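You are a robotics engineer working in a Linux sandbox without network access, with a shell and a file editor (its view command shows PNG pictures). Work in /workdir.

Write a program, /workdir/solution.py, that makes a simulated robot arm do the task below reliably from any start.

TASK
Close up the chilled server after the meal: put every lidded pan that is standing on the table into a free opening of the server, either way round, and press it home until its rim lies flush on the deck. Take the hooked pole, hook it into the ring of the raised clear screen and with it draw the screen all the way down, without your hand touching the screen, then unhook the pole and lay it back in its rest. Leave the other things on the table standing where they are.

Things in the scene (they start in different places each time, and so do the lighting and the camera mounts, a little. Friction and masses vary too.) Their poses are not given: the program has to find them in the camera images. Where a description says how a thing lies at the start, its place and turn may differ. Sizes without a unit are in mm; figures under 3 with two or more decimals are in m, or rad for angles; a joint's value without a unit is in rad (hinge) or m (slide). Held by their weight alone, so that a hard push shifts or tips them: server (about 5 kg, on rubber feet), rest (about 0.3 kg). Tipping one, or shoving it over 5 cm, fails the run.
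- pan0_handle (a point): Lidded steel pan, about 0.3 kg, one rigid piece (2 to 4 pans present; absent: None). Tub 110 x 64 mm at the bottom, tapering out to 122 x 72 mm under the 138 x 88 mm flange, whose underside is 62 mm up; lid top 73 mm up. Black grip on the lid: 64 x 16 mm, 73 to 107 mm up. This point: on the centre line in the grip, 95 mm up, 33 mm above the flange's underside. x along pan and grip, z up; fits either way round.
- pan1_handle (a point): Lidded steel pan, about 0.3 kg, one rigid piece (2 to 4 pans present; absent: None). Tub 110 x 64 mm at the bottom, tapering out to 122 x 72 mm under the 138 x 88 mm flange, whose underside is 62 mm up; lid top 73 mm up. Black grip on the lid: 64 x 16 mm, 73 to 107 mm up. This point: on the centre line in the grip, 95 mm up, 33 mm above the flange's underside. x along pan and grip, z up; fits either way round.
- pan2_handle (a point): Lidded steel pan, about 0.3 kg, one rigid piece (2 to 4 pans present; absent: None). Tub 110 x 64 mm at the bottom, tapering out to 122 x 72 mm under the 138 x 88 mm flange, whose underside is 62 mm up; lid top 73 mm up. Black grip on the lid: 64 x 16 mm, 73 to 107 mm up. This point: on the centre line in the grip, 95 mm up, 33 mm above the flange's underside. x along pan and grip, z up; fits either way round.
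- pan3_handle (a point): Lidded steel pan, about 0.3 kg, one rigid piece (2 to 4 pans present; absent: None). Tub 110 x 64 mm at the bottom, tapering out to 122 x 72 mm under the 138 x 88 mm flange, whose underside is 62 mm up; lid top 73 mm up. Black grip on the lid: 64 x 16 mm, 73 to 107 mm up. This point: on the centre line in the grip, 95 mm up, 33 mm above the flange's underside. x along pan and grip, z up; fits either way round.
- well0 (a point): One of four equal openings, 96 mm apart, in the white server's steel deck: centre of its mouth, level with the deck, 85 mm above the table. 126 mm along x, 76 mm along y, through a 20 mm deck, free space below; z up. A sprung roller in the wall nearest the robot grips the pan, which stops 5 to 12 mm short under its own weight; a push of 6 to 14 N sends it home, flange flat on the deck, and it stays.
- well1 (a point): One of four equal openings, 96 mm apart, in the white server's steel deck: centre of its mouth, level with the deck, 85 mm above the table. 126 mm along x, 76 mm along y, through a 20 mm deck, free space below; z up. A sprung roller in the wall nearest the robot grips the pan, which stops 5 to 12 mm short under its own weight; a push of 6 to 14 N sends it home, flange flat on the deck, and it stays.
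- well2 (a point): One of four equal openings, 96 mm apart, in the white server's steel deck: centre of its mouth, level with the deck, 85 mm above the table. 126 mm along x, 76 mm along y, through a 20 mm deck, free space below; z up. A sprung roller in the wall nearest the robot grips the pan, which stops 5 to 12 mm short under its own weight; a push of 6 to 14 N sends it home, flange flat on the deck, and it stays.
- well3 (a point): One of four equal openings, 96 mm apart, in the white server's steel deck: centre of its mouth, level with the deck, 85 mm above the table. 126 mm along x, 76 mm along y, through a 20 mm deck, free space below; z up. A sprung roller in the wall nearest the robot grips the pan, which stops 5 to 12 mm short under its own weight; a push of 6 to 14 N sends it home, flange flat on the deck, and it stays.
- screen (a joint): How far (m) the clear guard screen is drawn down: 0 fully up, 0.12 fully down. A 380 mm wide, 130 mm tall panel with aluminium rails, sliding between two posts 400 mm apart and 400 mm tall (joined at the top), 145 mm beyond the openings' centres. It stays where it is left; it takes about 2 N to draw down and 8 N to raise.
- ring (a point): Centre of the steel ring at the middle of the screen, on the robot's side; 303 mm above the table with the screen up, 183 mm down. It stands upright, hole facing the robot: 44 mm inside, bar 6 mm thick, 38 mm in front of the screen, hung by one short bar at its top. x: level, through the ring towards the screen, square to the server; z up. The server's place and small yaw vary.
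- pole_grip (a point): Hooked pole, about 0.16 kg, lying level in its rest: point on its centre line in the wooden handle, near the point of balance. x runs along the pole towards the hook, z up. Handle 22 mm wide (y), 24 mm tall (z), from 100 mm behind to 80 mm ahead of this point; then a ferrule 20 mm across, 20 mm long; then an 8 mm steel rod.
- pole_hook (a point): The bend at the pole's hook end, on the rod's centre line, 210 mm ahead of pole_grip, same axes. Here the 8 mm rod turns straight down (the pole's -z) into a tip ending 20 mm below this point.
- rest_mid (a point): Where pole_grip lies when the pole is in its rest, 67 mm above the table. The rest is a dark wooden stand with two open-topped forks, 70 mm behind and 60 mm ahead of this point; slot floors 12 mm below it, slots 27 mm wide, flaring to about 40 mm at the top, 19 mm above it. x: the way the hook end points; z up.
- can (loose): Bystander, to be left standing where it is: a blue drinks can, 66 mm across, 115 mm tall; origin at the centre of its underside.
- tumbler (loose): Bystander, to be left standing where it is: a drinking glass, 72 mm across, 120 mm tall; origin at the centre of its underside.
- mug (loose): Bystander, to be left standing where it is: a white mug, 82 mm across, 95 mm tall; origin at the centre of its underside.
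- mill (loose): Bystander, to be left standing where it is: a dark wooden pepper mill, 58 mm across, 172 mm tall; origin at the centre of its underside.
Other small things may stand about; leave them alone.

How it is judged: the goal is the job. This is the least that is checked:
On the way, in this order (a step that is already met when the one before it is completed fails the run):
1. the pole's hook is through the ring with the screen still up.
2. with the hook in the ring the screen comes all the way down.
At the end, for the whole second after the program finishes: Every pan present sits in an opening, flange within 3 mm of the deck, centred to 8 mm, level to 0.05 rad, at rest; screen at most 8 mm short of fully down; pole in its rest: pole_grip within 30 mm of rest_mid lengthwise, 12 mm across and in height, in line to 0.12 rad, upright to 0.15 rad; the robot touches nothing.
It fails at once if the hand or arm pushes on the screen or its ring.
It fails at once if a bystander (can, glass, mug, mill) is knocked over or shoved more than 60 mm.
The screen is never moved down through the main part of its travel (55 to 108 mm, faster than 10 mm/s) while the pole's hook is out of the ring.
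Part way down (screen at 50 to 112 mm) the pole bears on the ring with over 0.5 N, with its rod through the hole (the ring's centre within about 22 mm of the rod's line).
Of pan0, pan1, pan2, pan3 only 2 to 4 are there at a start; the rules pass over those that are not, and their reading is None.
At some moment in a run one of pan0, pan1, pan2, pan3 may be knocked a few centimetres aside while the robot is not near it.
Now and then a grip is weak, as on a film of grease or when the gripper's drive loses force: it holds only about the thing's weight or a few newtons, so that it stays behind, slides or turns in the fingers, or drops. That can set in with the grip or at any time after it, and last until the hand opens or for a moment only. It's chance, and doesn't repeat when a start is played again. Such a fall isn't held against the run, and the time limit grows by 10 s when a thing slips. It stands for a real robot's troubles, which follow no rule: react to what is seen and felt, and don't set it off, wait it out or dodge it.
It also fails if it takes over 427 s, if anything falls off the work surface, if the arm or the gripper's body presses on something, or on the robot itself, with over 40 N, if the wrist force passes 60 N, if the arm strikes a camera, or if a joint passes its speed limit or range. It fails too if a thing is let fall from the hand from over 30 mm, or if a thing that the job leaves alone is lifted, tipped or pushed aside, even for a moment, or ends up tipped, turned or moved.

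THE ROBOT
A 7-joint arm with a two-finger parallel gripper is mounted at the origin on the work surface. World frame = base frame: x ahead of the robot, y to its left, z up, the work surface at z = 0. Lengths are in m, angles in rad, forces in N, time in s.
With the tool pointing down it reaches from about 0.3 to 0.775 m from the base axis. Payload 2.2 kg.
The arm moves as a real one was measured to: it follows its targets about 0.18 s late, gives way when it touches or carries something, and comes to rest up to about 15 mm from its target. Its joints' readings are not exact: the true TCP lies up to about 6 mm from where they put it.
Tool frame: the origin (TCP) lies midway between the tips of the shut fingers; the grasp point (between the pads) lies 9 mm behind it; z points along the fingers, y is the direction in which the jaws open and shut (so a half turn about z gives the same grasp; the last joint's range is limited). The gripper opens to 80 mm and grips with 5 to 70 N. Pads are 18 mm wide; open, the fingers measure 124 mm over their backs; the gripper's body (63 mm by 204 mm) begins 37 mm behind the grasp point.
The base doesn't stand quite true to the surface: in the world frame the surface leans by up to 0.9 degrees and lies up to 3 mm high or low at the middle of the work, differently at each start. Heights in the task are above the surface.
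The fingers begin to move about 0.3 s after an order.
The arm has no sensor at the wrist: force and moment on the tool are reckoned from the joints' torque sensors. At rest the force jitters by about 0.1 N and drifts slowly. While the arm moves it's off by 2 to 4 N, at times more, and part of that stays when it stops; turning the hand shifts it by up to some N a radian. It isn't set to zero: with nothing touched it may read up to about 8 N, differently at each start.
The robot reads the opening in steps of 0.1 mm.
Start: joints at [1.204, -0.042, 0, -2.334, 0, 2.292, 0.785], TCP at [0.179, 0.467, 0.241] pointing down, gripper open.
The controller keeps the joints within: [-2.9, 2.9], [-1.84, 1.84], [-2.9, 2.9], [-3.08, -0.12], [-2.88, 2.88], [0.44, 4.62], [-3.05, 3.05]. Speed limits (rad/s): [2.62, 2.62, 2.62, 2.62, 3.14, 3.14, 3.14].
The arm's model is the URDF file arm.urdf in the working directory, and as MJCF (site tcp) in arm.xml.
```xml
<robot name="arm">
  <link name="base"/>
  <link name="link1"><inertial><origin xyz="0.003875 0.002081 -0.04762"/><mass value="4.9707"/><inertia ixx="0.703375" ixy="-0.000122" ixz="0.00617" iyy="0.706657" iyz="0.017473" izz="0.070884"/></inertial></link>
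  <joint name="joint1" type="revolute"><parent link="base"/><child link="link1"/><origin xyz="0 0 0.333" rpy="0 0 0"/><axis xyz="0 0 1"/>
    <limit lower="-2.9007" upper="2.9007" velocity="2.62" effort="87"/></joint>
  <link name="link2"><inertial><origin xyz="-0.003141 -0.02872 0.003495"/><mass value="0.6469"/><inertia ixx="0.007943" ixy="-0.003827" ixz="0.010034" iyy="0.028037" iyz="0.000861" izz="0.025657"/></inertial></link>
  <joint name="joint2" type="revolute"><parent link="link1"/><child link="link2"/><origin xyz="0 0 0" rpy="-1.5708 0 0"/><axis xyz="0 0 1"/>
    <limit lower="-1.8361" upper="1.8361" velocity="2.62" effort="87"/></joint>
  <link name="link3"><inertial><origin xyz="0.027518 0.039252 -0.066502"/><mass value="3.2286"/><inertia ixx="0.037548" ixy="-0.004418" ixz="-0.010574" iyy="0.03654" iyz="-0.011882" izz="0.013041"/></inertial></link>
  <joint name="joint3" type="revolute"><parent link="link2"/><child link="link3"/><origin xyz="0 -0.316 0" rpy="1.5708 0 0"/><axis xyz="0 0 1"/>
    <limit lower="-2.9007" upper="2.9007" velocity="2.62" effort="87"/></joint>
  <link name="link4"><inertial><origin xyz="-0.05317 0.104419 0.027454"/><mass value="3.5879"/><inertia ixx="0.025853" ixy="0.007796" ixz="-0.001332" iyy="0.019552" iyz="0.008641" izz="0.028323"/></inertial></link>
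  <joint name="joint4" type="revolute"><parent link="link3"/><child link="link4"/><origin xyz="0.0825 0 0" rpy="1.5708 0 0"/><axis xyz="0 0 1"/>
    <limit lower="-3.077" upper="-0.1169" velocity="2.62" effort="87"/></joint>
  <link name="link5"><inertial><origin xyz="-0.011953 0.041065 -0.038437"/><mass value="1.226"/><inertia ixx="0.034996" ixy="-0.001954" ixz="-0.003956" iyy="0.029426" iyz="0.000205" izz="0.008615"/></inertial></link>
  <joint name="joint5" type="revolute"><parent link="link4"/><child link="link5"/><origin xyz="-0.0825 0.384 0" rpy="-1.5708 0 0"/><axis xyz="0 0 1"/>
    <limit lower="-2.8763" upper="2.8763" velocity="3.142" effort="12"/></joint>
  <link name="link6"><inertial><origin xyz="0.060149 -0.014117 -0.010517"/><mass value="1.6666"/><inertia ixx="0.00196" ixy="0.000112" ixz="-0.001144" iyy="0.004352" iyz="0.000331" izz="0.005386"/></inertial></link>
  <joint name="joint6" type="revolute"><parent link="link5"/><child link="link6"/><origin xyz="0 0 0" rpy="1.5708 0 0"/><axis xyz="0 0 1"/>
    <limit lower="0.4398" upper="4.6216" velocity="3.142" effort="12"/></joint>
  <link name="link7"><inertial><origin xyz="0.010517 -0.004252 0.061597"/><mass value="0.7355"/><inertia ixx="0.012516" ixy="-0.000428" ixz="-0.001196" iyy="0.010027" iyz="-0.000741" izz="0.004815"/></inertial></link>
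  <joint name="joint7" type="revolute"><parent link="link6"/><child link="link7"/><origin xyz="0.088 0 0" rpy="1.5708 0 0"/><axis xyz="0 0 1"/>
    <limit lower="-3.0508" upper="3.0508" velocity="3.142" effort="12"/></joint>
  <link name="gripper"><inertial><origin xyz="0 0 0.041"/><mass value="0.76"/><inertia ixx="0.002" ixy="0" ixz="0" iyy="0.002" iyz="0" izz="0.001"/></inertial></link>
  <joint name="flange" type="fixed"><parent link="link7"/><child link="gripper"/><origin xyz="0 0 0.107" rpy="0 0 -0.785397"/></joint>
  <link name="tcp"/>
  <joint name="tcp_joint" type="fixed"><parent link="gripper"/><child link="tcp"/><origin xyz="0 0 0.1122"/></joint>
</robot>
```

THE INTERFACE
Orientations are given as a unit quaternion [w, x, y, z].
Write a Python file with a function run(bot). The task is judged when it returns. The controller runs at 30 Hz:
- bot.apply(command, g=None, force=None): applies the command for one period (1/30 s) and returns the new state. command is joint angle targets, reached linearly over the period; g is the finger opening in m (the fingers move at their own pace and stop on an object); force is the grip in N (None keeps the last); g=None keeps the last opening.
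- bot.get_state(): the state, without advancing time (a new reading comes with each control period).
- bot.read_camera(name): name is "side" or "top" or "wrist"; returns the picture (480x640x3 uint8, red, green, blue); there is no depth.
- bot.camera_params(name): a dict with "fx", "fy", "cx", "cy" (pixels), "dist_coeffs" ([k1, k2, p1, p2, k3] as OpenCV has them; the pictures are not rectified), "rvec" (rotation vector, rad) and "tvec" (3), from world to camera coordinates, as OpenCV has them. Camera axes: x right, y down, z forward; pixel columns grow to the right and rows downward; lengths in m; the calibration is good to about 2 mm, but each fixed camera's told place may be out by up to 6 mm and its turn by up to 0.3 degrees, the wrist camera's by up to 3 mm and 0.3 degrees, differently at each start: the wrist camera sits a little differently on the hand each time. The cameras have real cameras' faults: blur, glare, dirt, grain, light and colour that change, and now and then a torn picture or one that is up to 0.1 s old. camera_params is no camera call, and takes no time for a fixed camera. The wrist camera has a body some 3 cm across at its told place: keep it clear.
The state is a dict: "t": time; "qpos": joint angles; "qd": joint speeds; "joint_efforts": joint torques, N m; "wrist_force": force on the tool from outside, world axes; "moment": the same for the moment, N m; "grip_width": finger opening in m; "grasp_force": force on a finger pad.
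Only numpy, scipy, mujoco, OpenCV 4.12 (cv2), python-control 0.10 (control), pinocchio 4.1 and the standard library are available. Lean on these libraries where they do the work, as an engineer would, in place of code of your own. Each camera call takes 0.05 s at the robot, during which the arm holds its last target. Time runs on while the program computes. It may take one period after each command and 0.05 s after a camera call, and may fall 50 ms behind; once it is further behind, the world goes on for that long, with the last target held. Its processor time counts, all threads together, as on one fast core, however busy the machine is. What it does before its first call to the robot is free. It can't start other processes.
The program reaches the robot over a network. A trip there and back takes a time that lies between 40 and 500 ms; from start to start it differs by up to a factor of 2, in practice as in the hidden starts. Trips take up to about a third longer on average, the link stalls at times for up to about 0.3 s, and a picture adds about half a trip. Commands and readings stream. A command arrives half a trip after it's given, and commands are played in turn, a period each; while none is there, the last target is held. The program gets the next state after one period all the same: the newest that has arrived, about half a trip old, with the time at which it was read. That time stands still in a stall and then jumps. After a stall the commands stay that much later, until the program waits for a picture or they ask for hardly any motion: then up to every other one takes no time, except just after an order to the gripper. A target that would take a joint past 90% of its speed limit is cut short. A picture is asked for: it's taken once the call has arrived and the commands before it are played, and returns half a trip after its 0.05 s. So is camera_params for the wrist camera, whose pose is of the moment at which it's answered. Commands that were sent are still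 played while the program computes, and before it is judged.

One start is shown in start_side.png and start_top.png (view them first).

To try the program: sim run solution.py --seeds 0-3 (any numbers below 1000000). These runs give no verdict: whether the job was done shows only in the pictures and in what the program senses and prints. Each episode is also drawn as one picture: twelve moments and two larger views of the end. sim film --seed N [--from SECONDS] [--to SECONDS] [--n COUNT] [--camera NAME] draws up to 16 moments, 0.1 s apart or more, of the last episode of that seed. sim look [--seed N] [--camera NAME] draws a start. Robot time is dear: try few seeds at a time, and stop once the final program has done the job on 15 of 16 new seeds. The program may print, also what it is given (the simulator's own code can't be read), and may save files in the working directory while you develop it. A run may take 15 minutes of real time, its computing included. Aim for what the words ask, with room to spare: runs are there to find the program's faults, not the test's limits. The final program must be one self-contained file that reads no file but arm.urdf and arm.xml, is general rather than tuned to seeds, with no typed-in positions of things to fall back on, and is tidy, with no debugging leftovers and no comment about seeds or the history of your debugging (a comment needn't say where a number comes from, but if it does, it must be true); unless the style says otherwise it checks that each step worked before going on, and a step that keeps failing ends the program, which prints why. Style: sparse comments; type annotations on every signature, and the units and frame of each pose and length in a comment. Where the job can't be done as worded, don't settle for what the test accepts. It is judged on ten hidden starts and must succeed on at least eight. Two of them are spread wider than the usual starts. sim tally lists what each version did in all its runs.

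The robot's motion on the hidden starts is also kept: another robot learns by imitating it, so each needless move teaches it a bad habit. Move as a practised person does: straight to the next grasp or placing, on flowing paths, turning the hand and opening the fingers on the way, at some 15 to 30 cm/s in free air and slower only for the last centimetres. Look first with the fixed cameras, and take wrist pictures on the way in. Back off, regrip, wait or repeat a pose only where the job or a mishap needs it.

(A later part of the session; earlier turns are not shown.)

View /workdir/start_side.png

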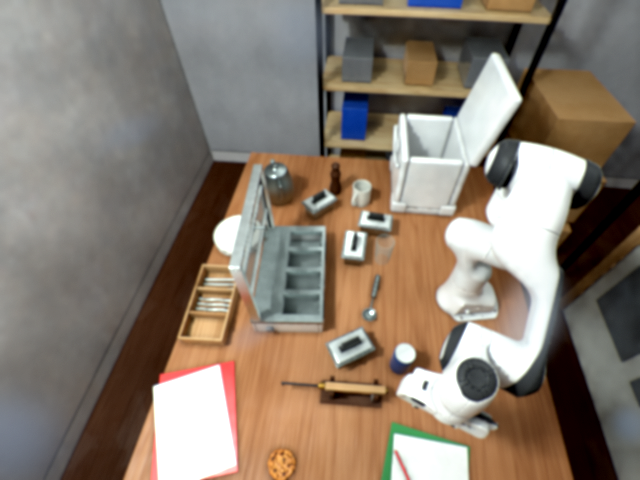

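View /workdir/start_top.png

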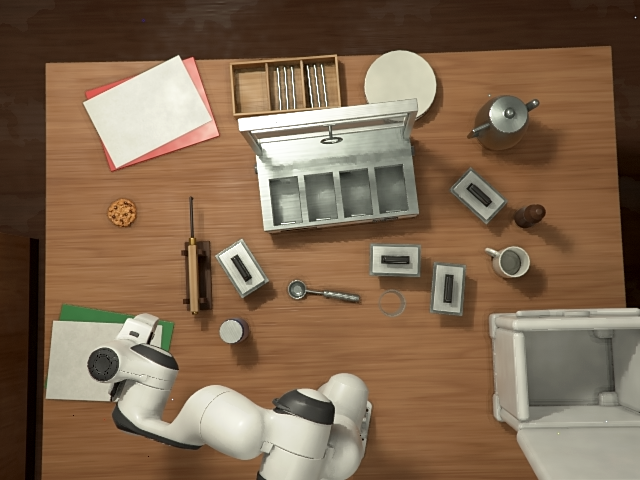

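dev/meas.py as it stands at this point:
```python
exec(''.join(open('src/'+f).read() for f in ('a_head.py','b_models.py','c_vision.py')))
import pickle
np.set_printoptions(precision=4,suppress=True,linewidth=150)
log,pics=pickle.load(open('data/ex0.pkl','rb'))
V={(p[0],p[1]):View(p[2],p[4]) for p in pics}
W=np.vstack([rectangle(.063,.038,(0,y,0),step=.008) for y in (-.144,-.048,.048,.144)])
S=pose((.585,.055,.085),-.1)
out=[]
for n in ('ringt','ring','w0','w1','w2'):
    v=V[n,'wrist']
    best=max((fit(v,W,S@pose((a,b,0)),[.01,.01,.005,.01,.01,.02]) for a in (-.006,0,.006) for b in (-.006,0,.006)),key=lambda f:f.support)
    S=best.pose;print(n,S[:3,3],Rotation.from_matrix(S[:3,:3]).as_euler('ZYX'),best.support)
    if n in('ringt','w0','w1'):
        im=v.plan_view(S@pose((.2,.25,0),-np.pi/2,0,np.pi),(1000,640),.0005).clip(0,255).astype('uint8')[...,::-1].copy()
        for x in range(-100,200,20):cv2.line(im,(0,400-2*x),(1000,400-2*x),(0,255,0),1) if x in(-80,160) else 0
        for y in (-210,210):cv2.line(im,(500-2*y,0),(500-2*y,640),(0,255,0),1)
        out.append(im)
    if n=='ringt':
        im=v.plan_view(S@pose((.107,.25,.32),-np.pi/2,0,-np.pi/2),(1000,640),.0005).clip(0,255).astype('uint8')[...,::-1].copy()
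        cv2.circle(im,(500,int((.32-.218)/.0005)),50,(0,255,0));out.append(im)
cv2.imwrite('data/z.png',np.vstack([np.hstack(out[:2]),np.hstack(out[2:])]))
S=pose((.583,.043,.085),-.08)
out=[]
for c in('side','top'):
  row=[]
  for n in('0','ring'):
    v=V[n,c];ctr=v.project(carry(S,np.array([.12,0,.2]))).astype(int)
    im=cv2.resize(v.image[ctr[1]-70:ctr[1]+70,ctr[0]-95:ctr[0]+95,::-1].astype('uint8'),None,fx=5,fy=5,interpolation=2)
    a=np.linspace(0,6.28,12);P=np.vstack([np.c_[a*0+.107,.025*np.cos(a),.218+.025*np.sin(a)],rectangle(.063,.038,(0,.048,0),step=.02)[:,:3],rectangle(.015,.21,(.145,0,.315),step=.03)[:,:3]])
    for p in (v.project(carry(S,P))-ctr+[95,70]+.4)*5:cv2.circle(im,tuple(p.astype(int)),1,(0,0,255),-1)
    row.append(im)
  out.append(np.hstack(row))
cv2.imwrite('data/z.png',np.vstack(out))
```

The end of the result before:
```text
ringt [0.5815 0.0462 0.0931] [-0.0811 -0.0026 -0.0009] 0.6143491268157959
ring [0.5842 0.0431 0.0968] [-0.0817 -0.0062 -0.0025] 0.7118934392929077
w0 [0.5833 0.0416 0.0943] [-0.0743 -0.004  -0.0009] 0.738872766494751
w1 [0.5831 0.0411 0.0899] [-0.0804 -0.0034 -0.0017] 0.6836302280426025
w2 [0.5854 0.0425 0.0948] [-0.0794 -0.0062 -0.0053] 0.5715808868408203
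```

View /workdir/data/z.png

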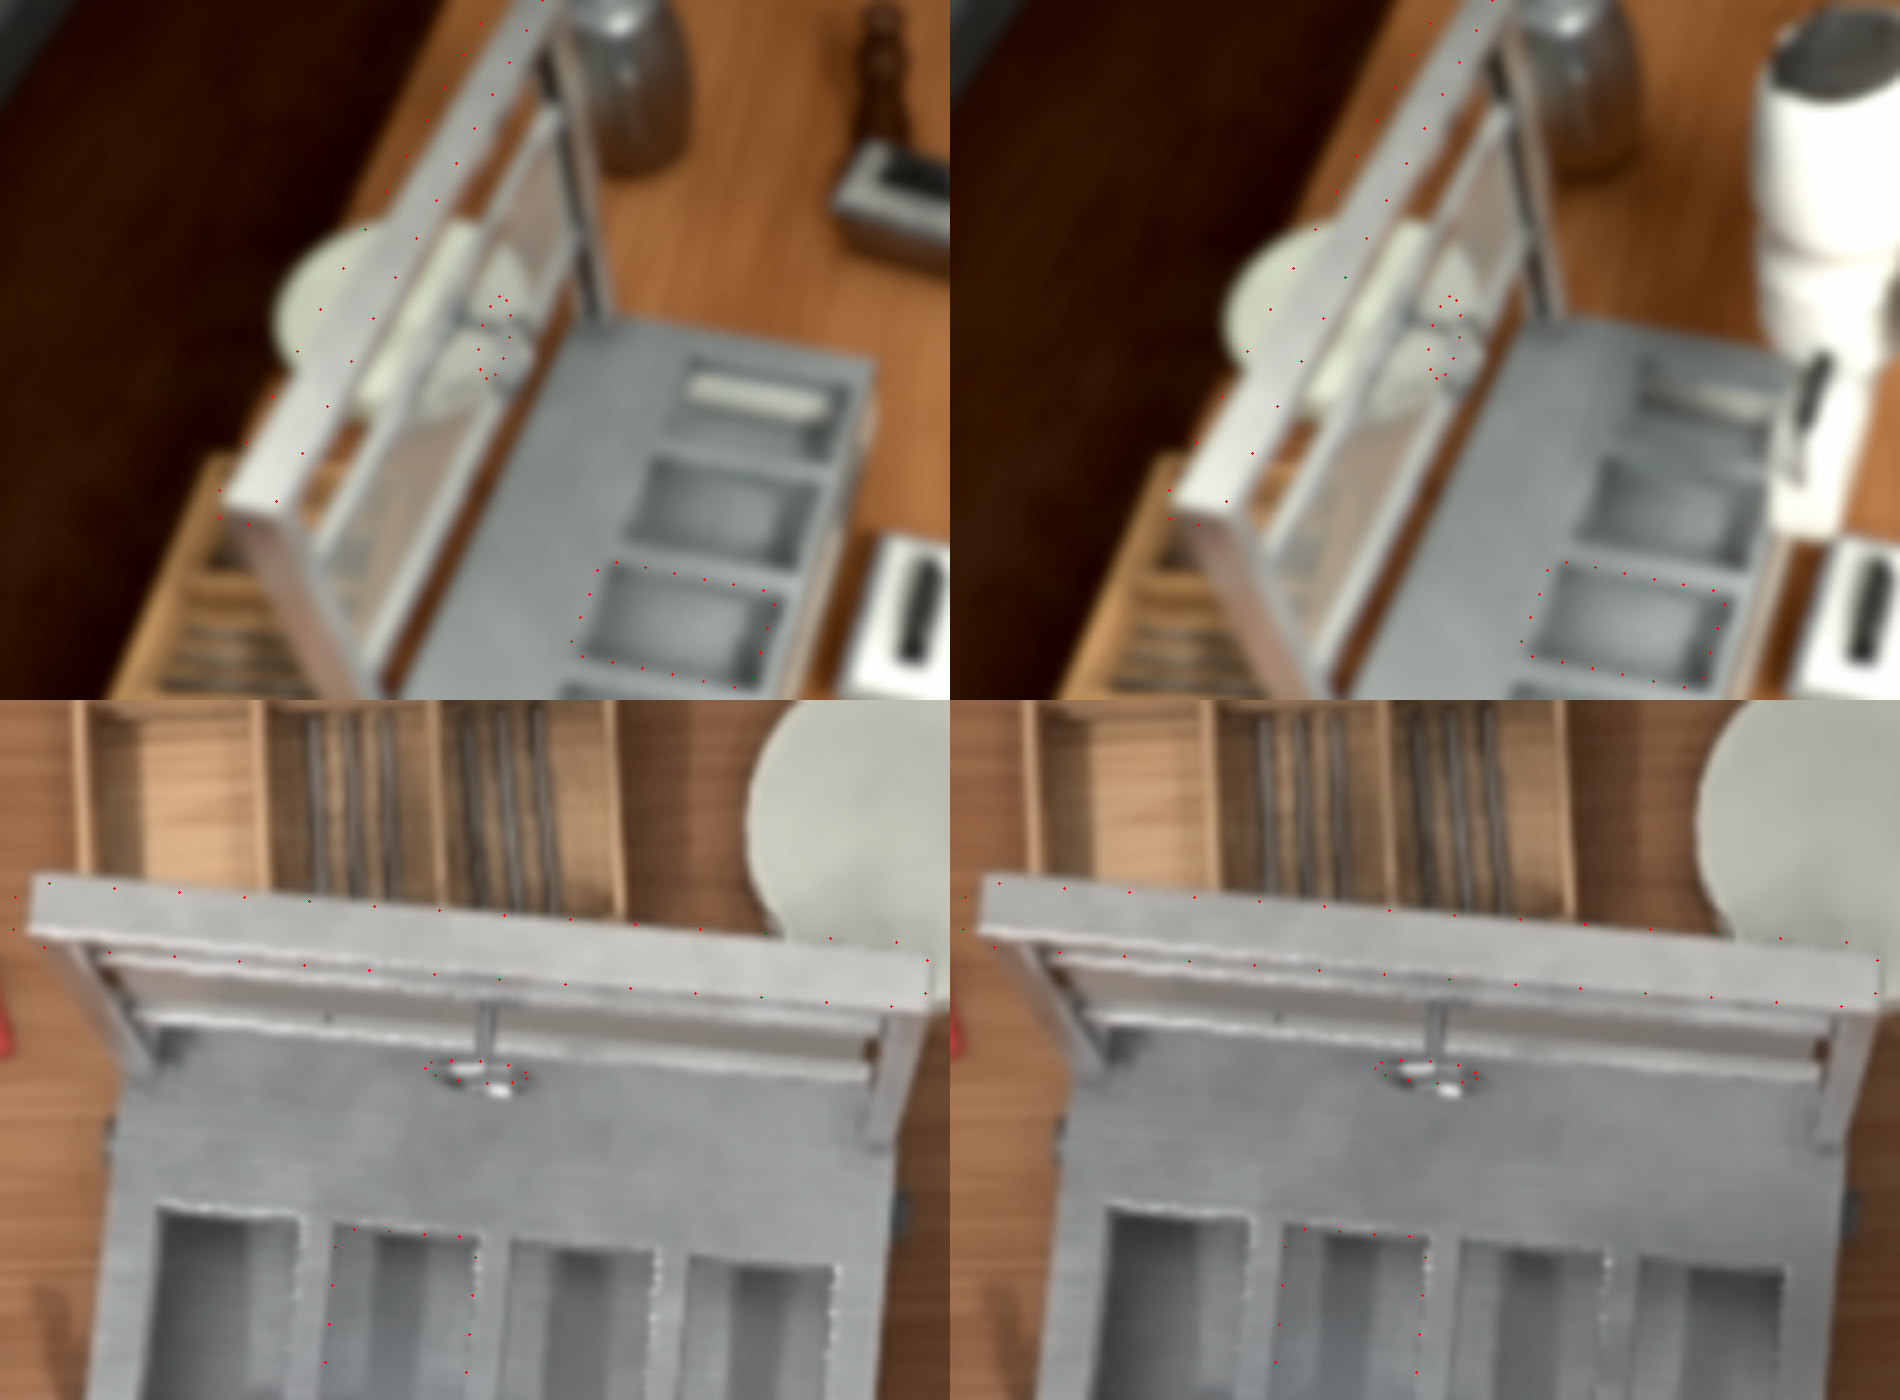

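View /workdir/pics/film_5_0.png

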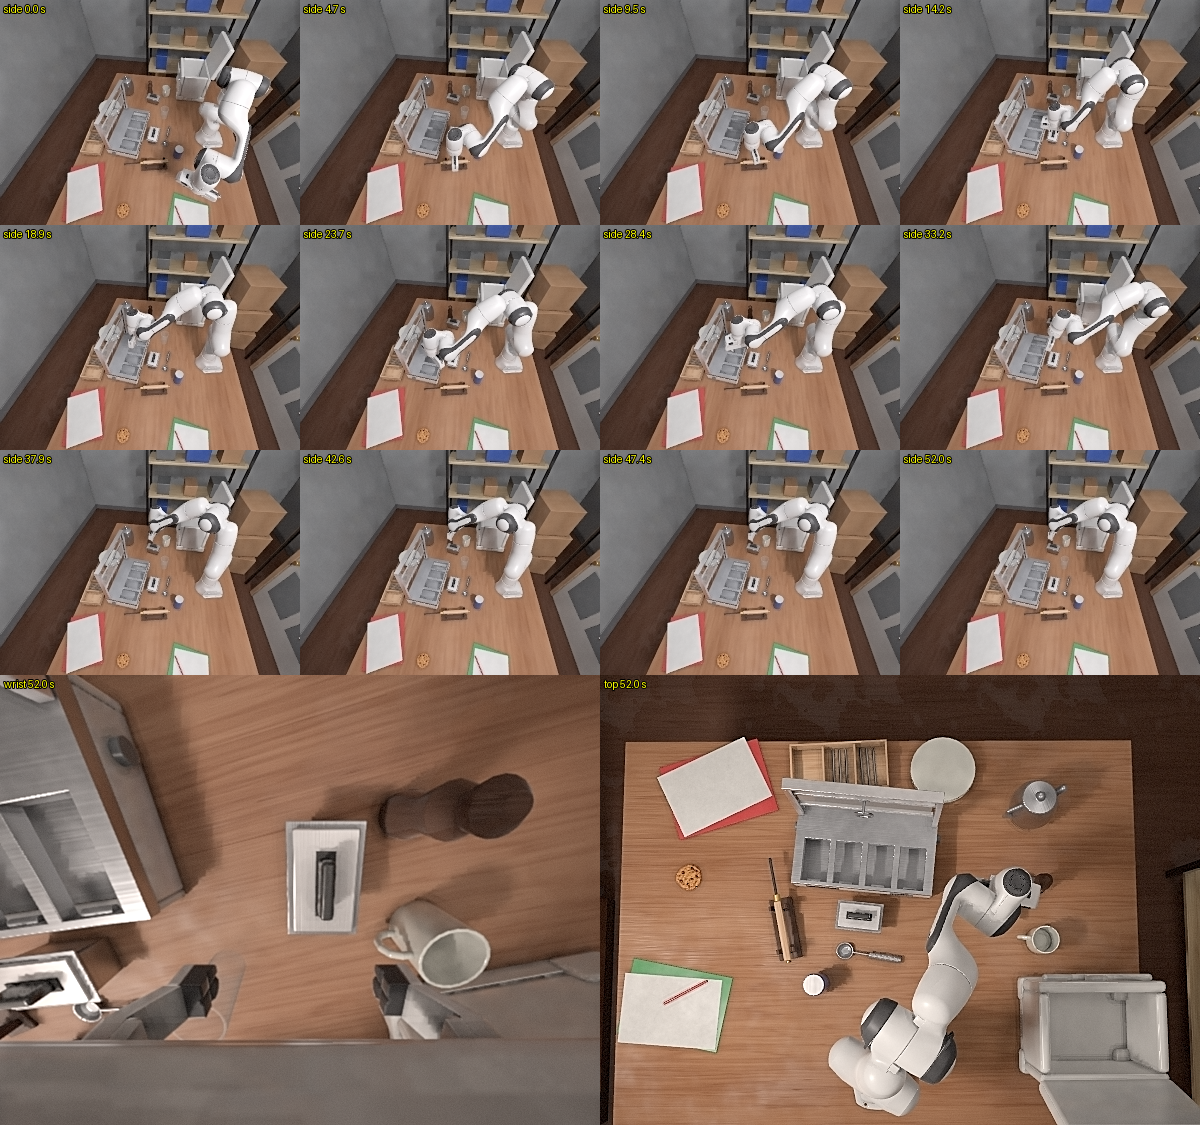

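```bash
cd /workdir; for s in 0 1 2 3 4 5 6 7 8 9 10 11; do p=$(sim look --seed $s --camera side | awk '{print $2}'); mv $p data/side_$s.png; done; python -c "
import cv2,numpy as np
ims=[cv2.resize(cv2.imread(f'data/side_{i}.png')[160:350,185:305],None,fx=2.7,fy=2.7,interpolation=2) for i in range(12)]
cv2.imwrite('data/z.png',np.vstack([np.hstack(ims[:6]),np.hstack(ims[6:])]))
ims=[cv2.resize(cv2.imread(f'data/top_{i}.png')[80:170,250:390],None,fx=3.4,fy=3.4,interpolation=2) for i in range(16)]
cv2.imwrite('data/z2.png',np.vstack([np.hstack(ims[k*4:k*4+4]) for k in range(4)]))
"
```

View /workdir/data/z.png

View /workdir/data/z2.png

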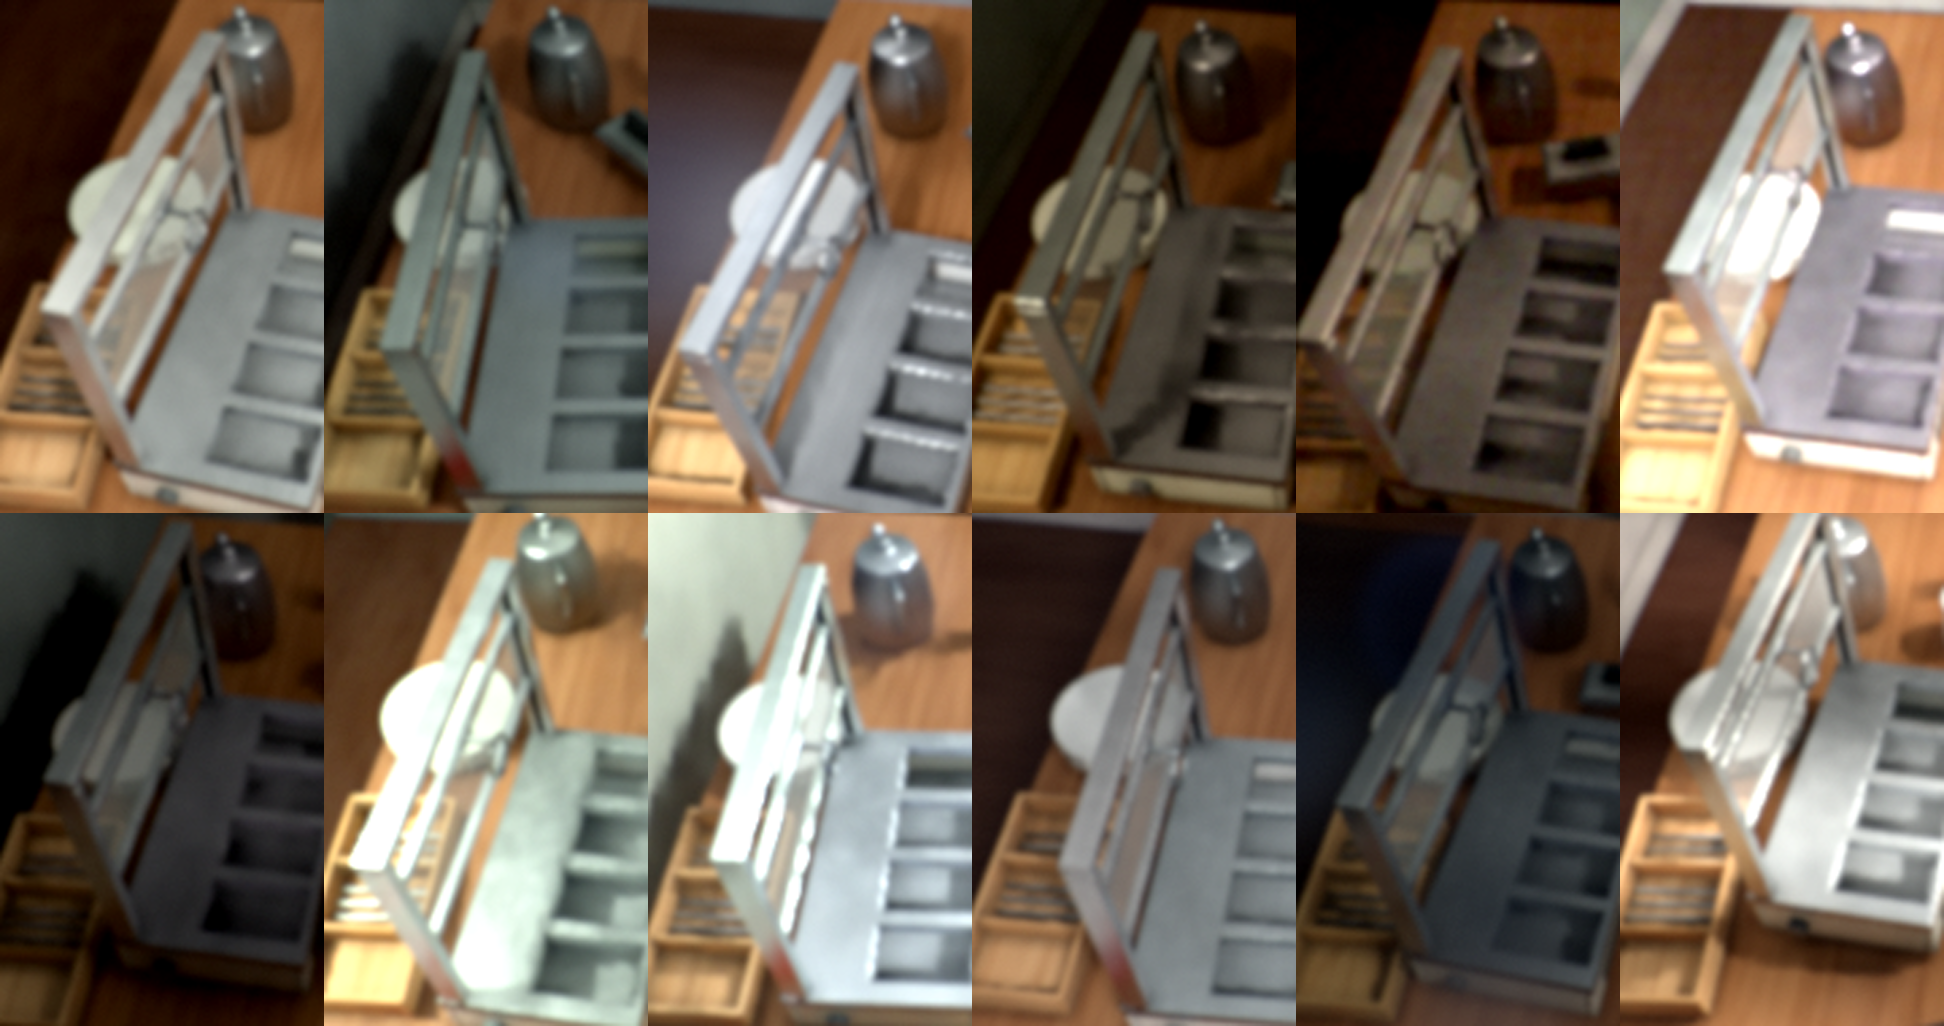

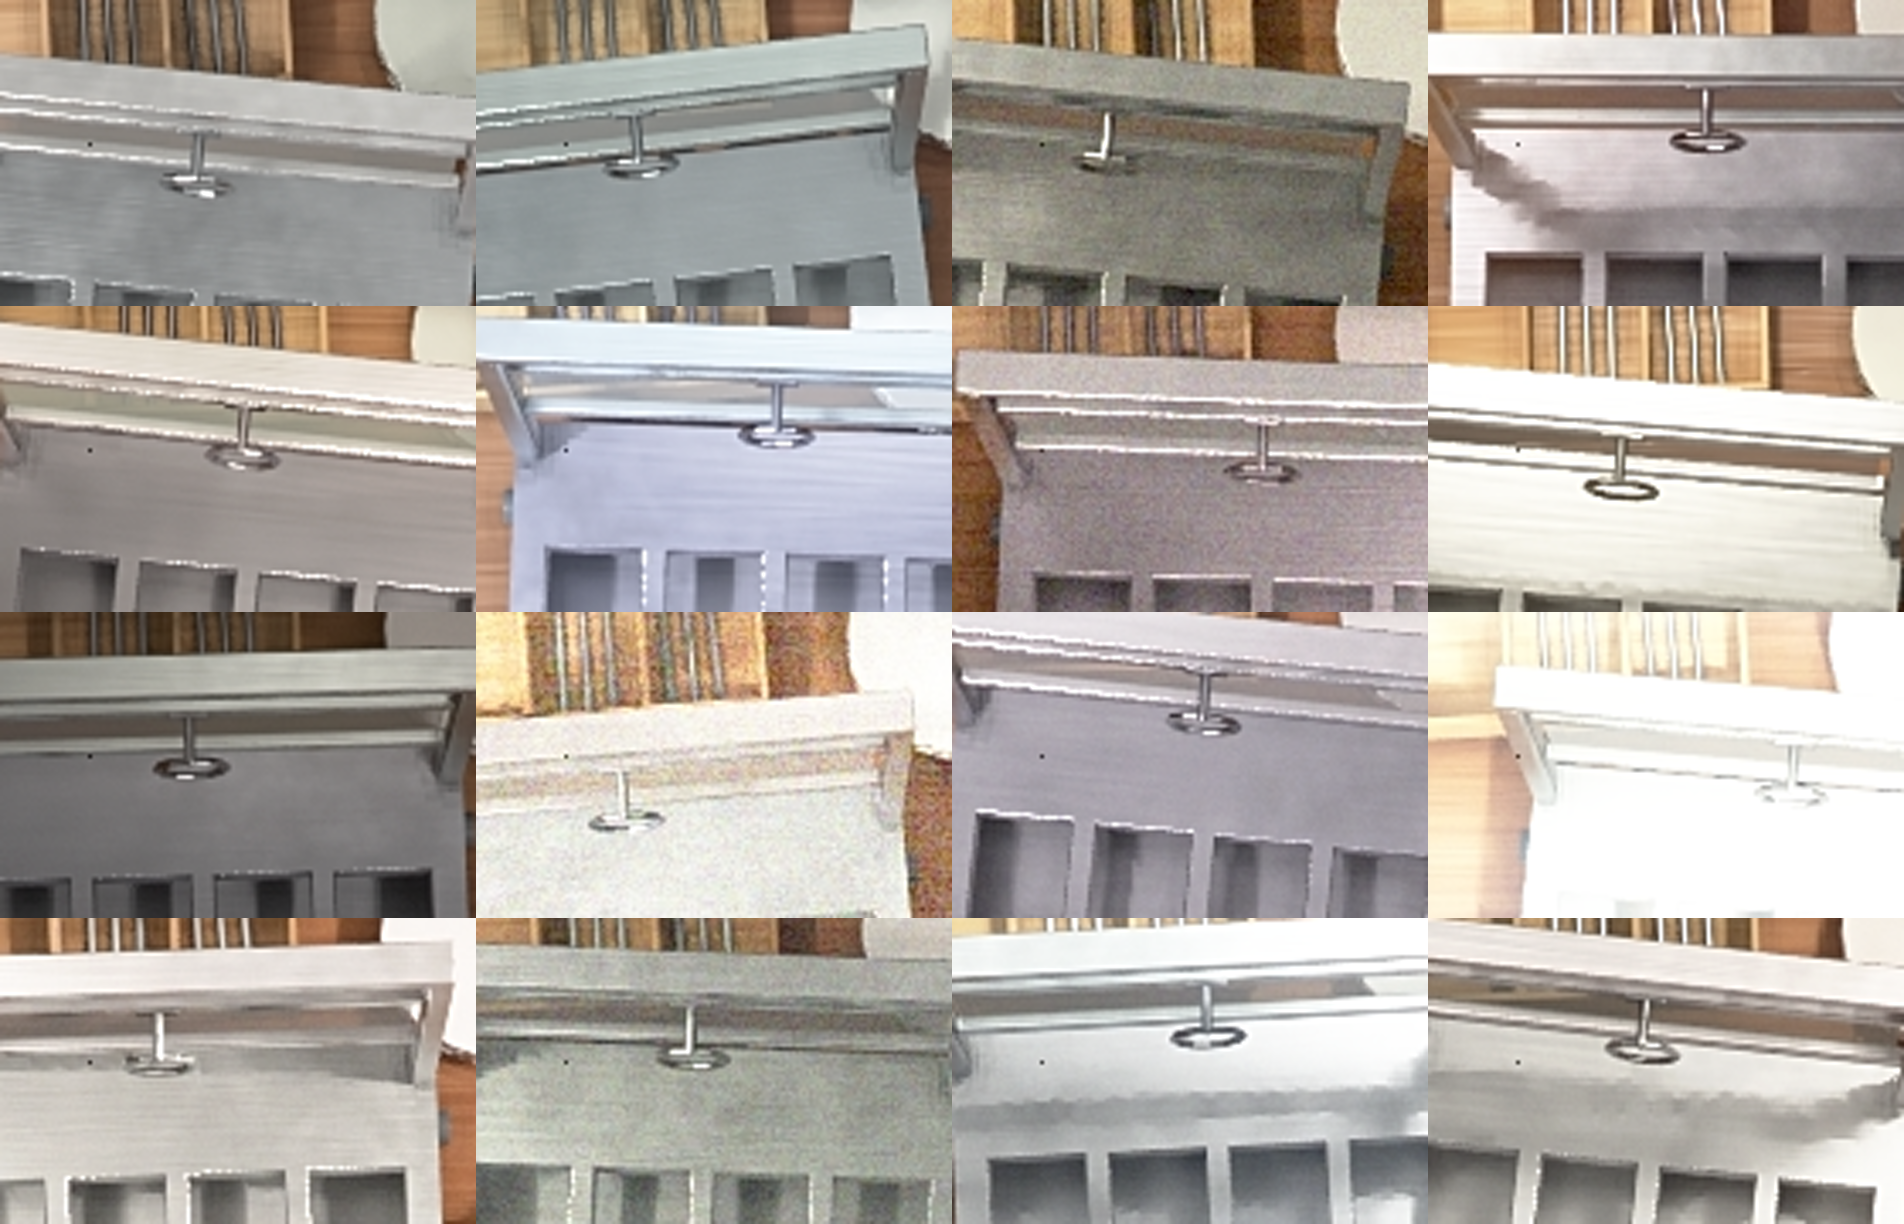

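```bash
cd /workdir; cat > dev/mkcal.py <<'E'
# calibrations for the `sim look` pictures, by aligning them on the fixed clutter with a calibrated start
import cv2,numpy as np,pickle,glob
D=pickle.load(open(sorted(glob.glob('data/cap*'))[3],'rb'));p=D['top_p']
K=np.array([[p['fx'],0,p['cx']],[0,p['fy'],p['cy']],[0,0,1]])
def prep(im):
    g=cv2.cvtColor(cv2.undistort(im,K,p['dist_coeffs']),cv2.COLOR_RGB2GRAY);g=cv2.GaussianBlur(g.astype('f4'),(0,0),1)
    m=np.hypot(cv2.Sobel(g,-1,1,0),cv2.Sobel(g,-1,0,1));return m/(cv2.GaussianBlur(m,(0,0),12)+3)
ref=prep(cv2.imread('data/top_0.png')[...,::-1].copy())
R=cv2.Rodrigues(p['rvec'])[0];C=-R.T@p['tvec']
pts=[(120,205),(105,160),(205,130),(200,70),(505,120),(300,288),(340,292),(490,325),(60,315),(60,60),(600,60),(500,410)]
out={}
for s in range(120):
    im=cv2.imread(f'data/top_{s}.png')[...,::-1].copy();g=cv2.copyMakeBorder(prep(im),60,60,60,60,0);a=[];b=[]
    for x,y in pts:
        r=cv2.matchTemplate(g[y+60-50:y+60+50,x+60-50:x+60+50],ref[y-24:y+24,x-24:x+24],cv2.TM_CCOEFF_NORMED);_,v,_,l=cv2.minMaxLoc(r)
        a.append((x,y));b.append((x+l[0]-26,y+l[1]-26))
    A,inl=cv2.estimateAffinePartial2D(np.float32(a),np.float32(b),ransacReprojThreshold=2.5)
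    uv=np.float64(pts);ray=(np.c_[uv,np.ones(len(uv))]@np.linalg.inv(K).T)@R;W=C-ray*C[2]/ray[:,2:]
    ok,rv,tv=cv2.solvePnP(W,uv@A[:,:2].T+A[:,2],K,None,p['rvec'].copy(),p['tvec'].copy(),True)
    out[s]=(im,dict(p,rvec=rv.ravel(),tvec=tv.ravel()))
    if inl.sum()<6:print(s,inl.sum())
pickle.dump(out,open('data/tops.pkl','wb'))
E
python dev/mkcal.py
cat >> src/b_models.py <<'E'

def rod(a: Vec, b: Vec, radius: float, step: float = 0.005) -> Array:
    """Both silhouettes of a round bar, m."""
    return np.vstack([line(a, b, side * radius, step) for side in (-1, 1)])


def dots(xs: Vec, ys: Vec, z: float, tone: float) -> Array:
    """A grid of spots (m) that look lighter (tone > 0) or darker than their surroundings."""
    return np.array([(x, y, z, tone / (len(xs) * len(ys))) for x in xs for y in ys])


@dataclass
class Model:
    """A thing in its own frame, m."""
    edges: Array  # outline for the precise fit
    solids: list[Box]  # parts that hide some of the outline
    sketch: Array  # level edges for the search from above
    tones: Array  # light and dark spots for that search


# Server frame: on the deck, midway between the openings, x towards the screen, z up.
DECK_HEIGHT = 0.085
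WELL_Y = (-0.144, -0.048, 0.048, 0.144)
MOUTHS = [rectangle(0.0638, 0.0392, (0, y, 0), step=0.008) for y in WELL_Y]
DECK_RIM = rectangle(0.1195, 0.210, (0.0455, 0, 0), step=0.008)
POSTS = [box((0.128, 0.162), (side * 0.190, side * 0.213), (0, 0.33)) for side in (-1, 1)]
SERVER = Model(
    np.vstack([*MOUTHS, DECK_RIM]), POSTS,
    np.vstack([np.vstack(MOUTHS)[::3], DECK_RIM[DECK_RIM[:, 0] < 0.12][::2],
               rectangle(0.015, 0.210, (0.145, 0, 0.32), step=0.03)]),
    np.empty((0, 4)))

# Pan frame: the handle point, x along the grip, z up.
PAN_HEIGHT = 0.095
FLANGE_DROP = 0.033
FLANGE = rectangle(0.069, 0.044, (0, 0, -0.031))
PAN = Model(
    np.vstack([FLANGE, rectangle(0.062, 0.037, (0, 0, -0.023)), rectangle(0.036, 0.011, (0, 0, -0.020), step=0.004),
               rectangle(0.028, 0.004, (0, 0, 0.008), 0.004, step=0.004)]),
    [box((-0.060, 0.060), (-0.035, 0.035), (-0.031, -0.024)), box((-0.031, 0.031), (-0.0075, 0.0075), (-0.022, 0.009))],
    np.vstack([rectangle(0.069, 0.044, (0, 0, -0.027), step=0.016), rectangle(0.034, 0.010, (0, 0, -0.005), step=0.012)]),
    np.vstack([dots((-0.024, -0.012, 0, 0.012, 0.024), (0,), -0.005, -0.5),
               dots((-0.03, 0, 0.03), (-0.025, 0.025), -0.027, 0.25), dots((-0.051, 0.051), (-0.02, 0, 0.02), -0.027, 0.25)]))

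# Pole frame: the grip point, x towards the hook, z up.
POLE_HEIGHT = 0.067
HOOK = 0.210
POLE = Model(
    np.vstack([rod((0.102, 0, 0), (HOOK, 0, 0), 0.004, 0.003), rod((0.081, 0, 0), (0.099, 0, 0), 0.010, 0.003),
               rectangle(0.087, 0.008, (-0.010, 0, 0.009), 0.003, step=0.003)]),
    [],
    np.vstack([rectangle(0.090, 0.011, (-0.010, 0, 0.005), step=0.011)]
              + [line((0.104, y, 0.005), (HOOK, y, 0.005), step=0.012) for y in (-0.005, 0.005)]),
    np.vstack([dots(np.linspace(0.11, 0.205, 9), (0,), 0.005, -0.5),
               dots(np.linspace(-0.09, 0.09, 10), (0,), 0.005, 0.5)]))
E
cat >> src/c_vision.py <<'E'

def cues(plan: Array, noise: float) -> tuple[Array, Array, Array]:
    """Two maps of edge direction (cosine and sine of the doubled angle) and one of tone, all within +-1."""
    gx, gy = (cv2.Sobel(plan, -1, *axis, scale=1 / 8) for axis in ((1, 0), (0, 1)))
    xx, yy, xy = (cv2.GaussianBlur(cv2.transform(a, np.ones((1, 3))), (0, 0), 0.8) for a in (gx * gx, gy * gy, gx * gy))
    scale = xx + yy + 0.5 * cv2.blur(np.sqrt(xx + yy), (25, 25)) ** 2 + 0.3 * noise ** 2
    grey = cv2.transform(plan, np.ones((1, 3)) / 3)
    relief = grey - cv2.blur(grey, (21, 21))
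    return (xx - yy) / scale, 2 * xy / scale, np.tanh(relief / (cv2.blur(np.abs(relief), (31, 31)) + 2))


def search(view: View, model: Model, centre: Array, half: Vec, yaws: Vec, cell: float = 0.0025,
           count: int = 1) -> list[tuple[float, Array]]:
    """Best (score, pose) matches in the xy plane of pose centre, within +-half (m), turned by one of yaws (rad)."""
    nx, ny = (2 * int(h / cell) + 1 for h in half)
    pad = int(norm(model.sketch[:, :2], axis=1).max() / cell) + 2
    corner = np.array([nx // 2, ny // 2])
    layers = {}
    for z in {*model.sketch[:, 2].round(4), *model.tones[:, 2].round(4)}:
        grid = centre @ pose((*(-(corner + pad) * cell), z))
        layers[z] = cues(view.plan_view(grid, (nx + 2 * pad, ny + 2 * pad), cell), view.noise)
    best, turn = np.full((ny, nx), -9.0, np.float32), np.zeros((ny, nx))
    for yaw in yaws:
        spin = pose(yaw=yaw)
        facing = {z: (float(np.cos(2 * yaw)) * a + float(np.sin(2 * yaw)) * b) for z, (a, b, _) in layers.items()}
        score = np.zeros_like(best)
        terms = [(facing[round(e[2], 4)], (e[4] ** 2 - e[3] ** 2) / len(model.sketch)) for e in model.sketch]
        terms += [(layers[round(t[2], 4)][2], t[3] / 2) for t in model.tones]
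        cells = np.rint(carry(spin, np.vstack([model.sketch[:, :3], model.tones[:, :3]]))[:, :2] / cell).astype(int)
        for (i, j), (cue, weight) in zip(cells + pad, terms):
            cv2.scaleAdd(cue[j:j + ny, i:i + nx], float(weight), score, score)
        turn[score > best] = yaw
        np.maximum(best, score, out=best)
    found = []
    for _ in range(count):
        _, top, _, (i, j) = cv2.minMaxLoc(best)
        found.append((top, centre @ pose((*((np.array([i, j]) - corner) * cell), 0), turn[j, i])))
        cv2.circle(best, (i, j), int(0.06 / cell), -9.0, -1)
    return found
E
cat > dev/ttop.py <<'E'
exec(''.join(open('src/'+f).read() for f in ('a_head.py','b_models.py','c_vision.py')))
import pickle,time
np.set_printoptions(precision=2,suppress=True,linewidth=150)
T=pickle.load(open('data/tops.pkl','rb'));res={}
for s,(im,p) in T.items():
    t=time.process_time();v=View(im,p)
    a=search(v,SERVER,pose((.55,0,.085)),(.2,.35),np.arange(-.45,.46,.025),count=2);t1=time.process_time()
    b=search(v,PAN,pose((.5,0,.095)),(.3,.62),np.arange(0,np.pi,np.pi/30),count=6);t2=time.process_time()
    c=search(v,POLE,pose((.45,0,.067)),(.25,.62),np.arange(-.8,.8,.03),count=2);t3=time.process_time()
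    print(s,np.array([x[0] for x in a]),np.array([x[0] for x in b]),np.array([x[0] for x in c]),np.diff([t,t1,t2,t3]) if s<2 else '');res[s]=(a,b,c)
pickle.dump(res,open('data/res.pkl','wb'))
E
python dev/ttop.py
```

```text
0 [0.77 0.41] [1.24 1.11 0.77 0.67 0.66 0.65] [1.28 0.8 ] [0.1  0.08 0.12]
1 [0.81 0.46] [1.21 1.17 1.17 0.72 0.64 0.59] [1.3  0.75] [0.1  0.07 0.12]
2 [0.77 0.48] [1.12 1.1  1.04 0.8  0.76 0.67] [1.25 0.78] 
3 [0.75 0.42] [1.17 1.16 1.15 0.66 0.64 0.64] [1.32 0.77] 
4 [0.79 0.46] [1.21 1.19 1.18 1.11 0.77 0.66] [1.33 0.8 ] 
5 [0.75 0.42] [1.25 1.12 0.75 0.73 0.69 0.65] [1.3  0.75] 
6 [0.8  0.48] [1.23 1.16 1.16 0.74 0.6  0.6 ] [1.3  0.75] 
7 [0.77 0.43] [1.19 1.17 1.14 1.1  0.74 0.66] [1.35 0.77] 
8 [0.79 0.45] [1.24 1.2  0.7  0.66 0.65 0.64] [1.35 0.76] 
9 [0.71 0.43] [1.22 1.21 1.19 0.73 0.7  0.7 ] [1.27 0.71] 
10 [0.75 0.42] [1.23 1.18 1.14 0.72 0.69 0.59] [1.3  0.72] 
11 [0.62 0.33] [1.22 1.07 0.71 0.66 0.63 0.62] [1.28 0.74] 
12 [0.8  0.51] [1.29 1.24 1.21 1.2  0.7  0.69] [1.29 0.78] 
13 [0.77 0.43] [1.27 1.21 1.2  1.19 0.81 0.72] [1.23 0.7 ] 
14 [0.73 0.38] [1.27 1.16 1.16 1.12 0.73 0.67] [1.26 0.75] 
15 [0.82 0.47] [1.3  1.27 0.72 0.69 0.68 0.67] [1.21 0.74] 
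16 [0.8  0.45] [1.24 1.11 1.11 0.86 0.79 0.71] [1.3  0.77] 
17 [0.72 0.41] [1.15 1.11 1.1  1.09 0.69 0.68] [1.34 0.74] 
18 [0.74 0.43] [1.23 1.17 1.11 0.74 0.72 0.66] [1.32 0.84] 
19 [0.83 0.5 ] [1.23 1.17 0.8  0.78 0.75 0.72] [1.28 0.78] 
20 [0.73 0.41] [1.2  1.17 0.67 0.67 0.66 0.65] [1.33 0.69] 
21 [0.78 0.46] [1.2  1.11 1.1  1.09 0.82 0.65] [1.33 0.73] 
22 [0.78 0.44] [1.18 1.16 1.15 0.77 0.75 0.74] [1.3 0.7] 
23 [0.77 0.43] [1.29 1.21 0.77 0.74 0.66 0.66] [1.27 0.8 ] 
24 [0.8  0.45] [1.28 1.06 0.83 0.81 0.76 0.74] [1.28 0.7 ] 
25 [0.74 0.43] [1.22 1.21 0.76 0.63 0.6  0.59] [1.3  0.77] 
26 [0.78 0.44] [1.19 1.18 1.15 1.12 0.7  0.6 ] [1.32 0.74] 
27 [0.77 0.45] [1.21 1.18 1.18 1.18 0.73 0.66] [1.34 0.8 ] 
28 [0.79 0.49] [1.27 1.25 1.22 1.17 0.7  0.65] [1.24 0.76] 
29 [0.79 0.46] [1.23 1.16 1.16 1.15 0.74 0.71] [1.31 0.68] 
30 [0.84 0.51] [1.29 1.25 1.19 0.76 0.75 0.7 ] [1.3 0.7] 
31 [0.74 0.47] [1.16 1.13 0.71 0.59 0.57 0.56] [1.23 0.79] 
32 [0.76 0.41] [1.13 1.12 1.09 1.   0.84 0.83] [1.29 0.78] 
33 [0.79 0.51] [1.22 1.2  1.19 0.78 0.65 0.64] [1.31 0.82] 
34 [0.79 0.43] [1.18 1.18 0.72 0.72 0.69 0.69] [1.23 0.72] 
35 [0.78 0.46] [1.12 1.08 1.02 0.73 0.65 0.59] [1.28 0.75] 
36 [0.7  0.36] [1.24 1.23 0.79 0.65 0.64 0.6 ] [1.32 0.78] 
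37 [0.73 0.43] [1.19 1.15 1.09 0.8  0.69 0.62] [1.32 0.72] 
38 [0.75 0.42] [1.24 1.19 1.16 1.15 0.74 0.63] [1.28 0.75] 
39 [0.83 0.51] [1.27 1.14 0.67 0.66 0.65 0.65] [1.24 0.77] 
40 [0.77 0.48] [1.21 1.2  1.18 1.15 0.8  0.76] [1.32 0.77] 
41 [0.78 0.46] [1.23 1.23 1.22 0.68 0.66 0.66] [1.31 0.88] 
42 [0.74 0.44] [1.2  1.13 1.11 1.08 0.7  0.69] [1.31 0.7 ] 
43 [0.75 0.47] [1.15 1.14 0.76 0.59 0.59 0.59] [1.32 0.68] 
44 [0.76 0.47] [1.2  1.2  1.15 0.81 0.74 0.73] [1.31 0.74] 
45 [0.79 0.45] [1.11 1.07 0.8  0.68 0.65 0.63] [1.29 0.65] 
46 [0.76 0.43] [1.19 1.13 1.07 1.07 0.71 0.69] [1.31 0.73] 
47 [0.77 0.42] [1.22 1.14 0.68 0.65 0.62 0.61] [1.33 0.75] 
48 [0.78 0.47] [1.21 1.18 1.16 1.08 0.8  0.79] [1.31 0.74] 
49 [0.77 0.4 ] [1.14 1.13 0.74 0.64 0.62 0.62] [1.32 0.78] 
50 [0.83 0.49] [1.2  1.18 1.16 0.75 0.71 0.69] [1.32 0.83] 
51 [0.75 0.45] [1.15 1.14 0.77 0.68 0.63 0.61] [1.33 0.74] 
52 [0.85 0.54] [1.23 1.21 1.21 1.2  0.73 0.65] [1.33 0.73] 
53 [0.75 0.48] [1.28 1.23 1.2  1.2  0.74 0.73] [1.3 0.7] 
54 [0.78 0.48] [1.3  1.27 0.77 0.68 0.68 0.66] [1.3  0.73] 
55 [0.8  0.45] [1.2  1.19 1.19 1.12 0.75 0.63] [1.27 0.75] 
56 [0.78 0.48] [1.25 1.22 1.2  0.8  0.69 0.63] [1.35 0.73] 
57 [0.82 0.44] [1.21 1.18 1.18 0.73 0.7  0.65] [1.31 0.77] 
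58 [0.82 0.48] [1.25 1.17 0.63 0.63 0.59 0.58] [1.32 0.84] 
59 [0.77 0.43] [1.14 1.12 1.1  1.1  0.7  0.68] [1.33 0.77] 
60 [0.77 0.41] [1.24 1.24 1.13 0.83 0.82 0.77] [1.29 0.77] 
61 [0.81 0.44] [1.26 1.21 1.11 0.67 0.66 0.61] [1.31 0.79] 
62 [0.8  0.48] [1.27 1.16 1.15 0.7  0.67 0.66] [1.3  0.72] 
63 [0.74 0.45] [1.17 1.1  1.07 0.7  0.66 0.66] [1.34 0.74] 
64 [0.78 0.46] [1.27 1.09 1.09 0.73 0.67 0.59] [1.31 0.77] 
65 [0.81 0.47] [1.17 1.16 0.66 0.65 0.63 0.6 ] [1.16 0.7 ] 
66 [0.83 0.47] [1.2  1.2  1.13 0.73 0.64 0.62] [1.3  0.76] 
67 [0.77 0.46] [1.22 1.22 1.17 1.16 0.7  0.7 ] [1.33 0.73] 
68 [0.84 0.48] [1.21 1.2  1.16 1.13 0.9  0.86] [1.3  0.79] 
69 [0.78 0.53] [1.22 1.22 0.67 0.67 0.65 0.64] [1.04 0.7 ] 
70 [0.79 0.46] [1.31 1.27 1.21 0.8  0.75 0.73] [1.35 0.8 ] 
71 [0.79 0.5 ] [1.24 1.18 0.81 0.8  0.79 0.71] [1.27 0.7 ] 
72 [0.8  0.44] [1.1  1.04 1.03 0.69 0.68 0.66] [1.32 0.78] 
73 [0.81 0.48] [1.26 1.24 0.76 0.73 0.64 0.63] [1.22 0.78] 
74 [0.81 0.46] [1.26 1.23 1.18 1.13 0.7  0.66] [1.17 0.73] 
75 [0.79 0.43] [1.19 1.17 0.76 0.73 0.71 0.7 ] [1.3  0.73] 
76 [0.73 0.41] [1.22 1.21 1.1  1.06 0.75 0.74] [1.29 0.76] 
77 [0.79 0.45] [1.27 1.24 1.22 1.2  0.8  0.8 ] [1.31 0.71] 
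78 [0.72 0.46] [1.27 1.23 1.2  1.13 0.83 0.82] [1.3  0.73] 
79 [0.73 0.43] [1.16 1.13 0.7  0.69 0.67 0.63] [1.33 0.71] 
80 [0.73 0.46] [1.22 1.21 1.2  1.2  0.76 0.71] [1.27 0.76] 
81 [0.81 0.46] [1.25 1.14 1.07 0.75 0.65 0.62] [1.34 0.75] 
82 [0.76 0.41] [1.2  1.2  0.72 0.66 0.65 0.64] [1.2  0.72] 
83 [0.83 0.47] [1.23 1.21 1.18 0.75 0.65 0.63] [1.31 0.73] 
84 [0.74 0.47] [1.28 1.22 1.21 1.19 0.76 0.73] [1.21 0.74] 
85 [0.77 0.47] [1.23 1.18 0.79 0.74 0.67 0.66] [1.33 0.71] 
86 [0.81 0.45] [1.26 1.19 1.17 0.74 0.73 0.72] [1.29 0.71] 
87 [0.71 0.4 ] [1.15 1.15 1.12 0.78 0.72 0.65] [1.3  0.69] 
88 [0.75 0.44] [1.08 1.08 1.06 0.73 0.58 0.56] [1.3  0.78] 
89 [0.81 0.49] [1.13 1.1  1.05 0.77 0.77 0.72] [1.26 0.73] 
90 [0.83 0.5 ] [1.23 1.21 0.71 0.67 0.64 0.64] [1.31 0.77] 
91 [0.76 0.44] [1.29 1.27 1.25 1.19 0.82 0.78] [1.31 0.73] 
92 [0.78 0.46] [1.21 1.18 1.17 1.12 0.7  0.68] [1.35 0.76] 
93 [0.8  0.45] [1.17 1.16 1.13 0.64 0.64 0.62] [1.32 0.75] 
94 [0.76 0.45] [1.19 1.17 1.15 0.78 0.61 0.61] [1.25 0.78] 
95 [0.76 0.41] [1.18 1.09 1.02 0.73 0.71 0.69] [1.33 0.71] 
96 [0.8  0.48] [1.26 1.17 1.01 0.83 0.78 0.75] [1.23 0.78] 
97 [0.7  0.42] [1.16 1.06 0.76 0.73 0.66 0.64] [1.32 0.74] 
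98 [0.82 0.5 ] [1.3  1.25 1.22 1.22 0.85 0.81] [1.27 0.72] 
99 [0.75 0.47] [1.21 1.12 0.74 0.71 0.71 0.67] [1.3  0.72] 
100 [0.79 0.48] [1.21 1.17 1.16 1.11 0.74 0.58] [1.31 0.77] 
101 [0.78 0.45] [1.18 1.17 1.08 0.77 0.72 0.69] [1.34 0.76] 
102 [0.82 0.45] [1.25 1.24 0.79 0.79 0.75 0.69] [1.3  0.73] 
103 [0.78 0.48] [1.24 1.08 0.77 0.66 0.64 0.62] [1.33 0.88] 
104 [0.77 0.44] [1.26 1.15 0.76 0.75 0.73 0.64] [1.31 0.79] 
105 [0.79 0.45] [1.2  1.17 1.16 0.78 0.69 0.66] [1.32 0.72] 
106 [0.79 0.45] [1.25 1.22 1.15 0.83 0.82 0.73] [1.28 0.72] 
107 [0.83 0.46] [1.28 1.24 0.75 0.66 0.66 0.64] [1.32 0.8 ] 
108 [0.8  0.44] [1.23 1.23 1.23 1.2  0.72 0.67] [1.33 0.76] 
109 [0.78 0.48] [1.27 1.25 0.73 0.64 0.63 0.62] [1.35 0.67] 
110 [0.83 0.44] [1.25 1.17 0.87 0.84 0.81 0.66] [1.29 0.76] 
111 [0.78 0.47] [1.2  1.12 0.7  0.69 0.64 0.58] [1.32 0.7 ] 
112 [0.82 0.44] [1.16 1.14 1.12 0.73 0.64 0.59] [1.33 0.78] 
113 [0.79 0.47] [1.25 1.16 1.14 1.12 0.73 0.64] [1.31 0.78] 
114 [0.72 0.41] [1.22 1.2  1.19 0.8  0.77 0.63] [1.31 0.74] 
115 [0.76 0.43] [1.11 1.06 1.03 0.63 0.6  0.58] [1.29 0.7 ] 
116 [0.7  0.39] [1.22 1.21 1.2  1.16 0.7  0.68] [1.29 0.66] 
117 [0.79 0.43] [1.22 1.21 1.2  1.17 0.68 0.62] [1.24 0.78] 
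118 [0.77 0.43] [1.14 1.13 0.73 0.73 0.7  0.7 ] [1.27 0.77] 
119 [0.77 0.46] [1.29 1.24 1.15 0.72 0.67 0.65] [1.35 0.87]
```

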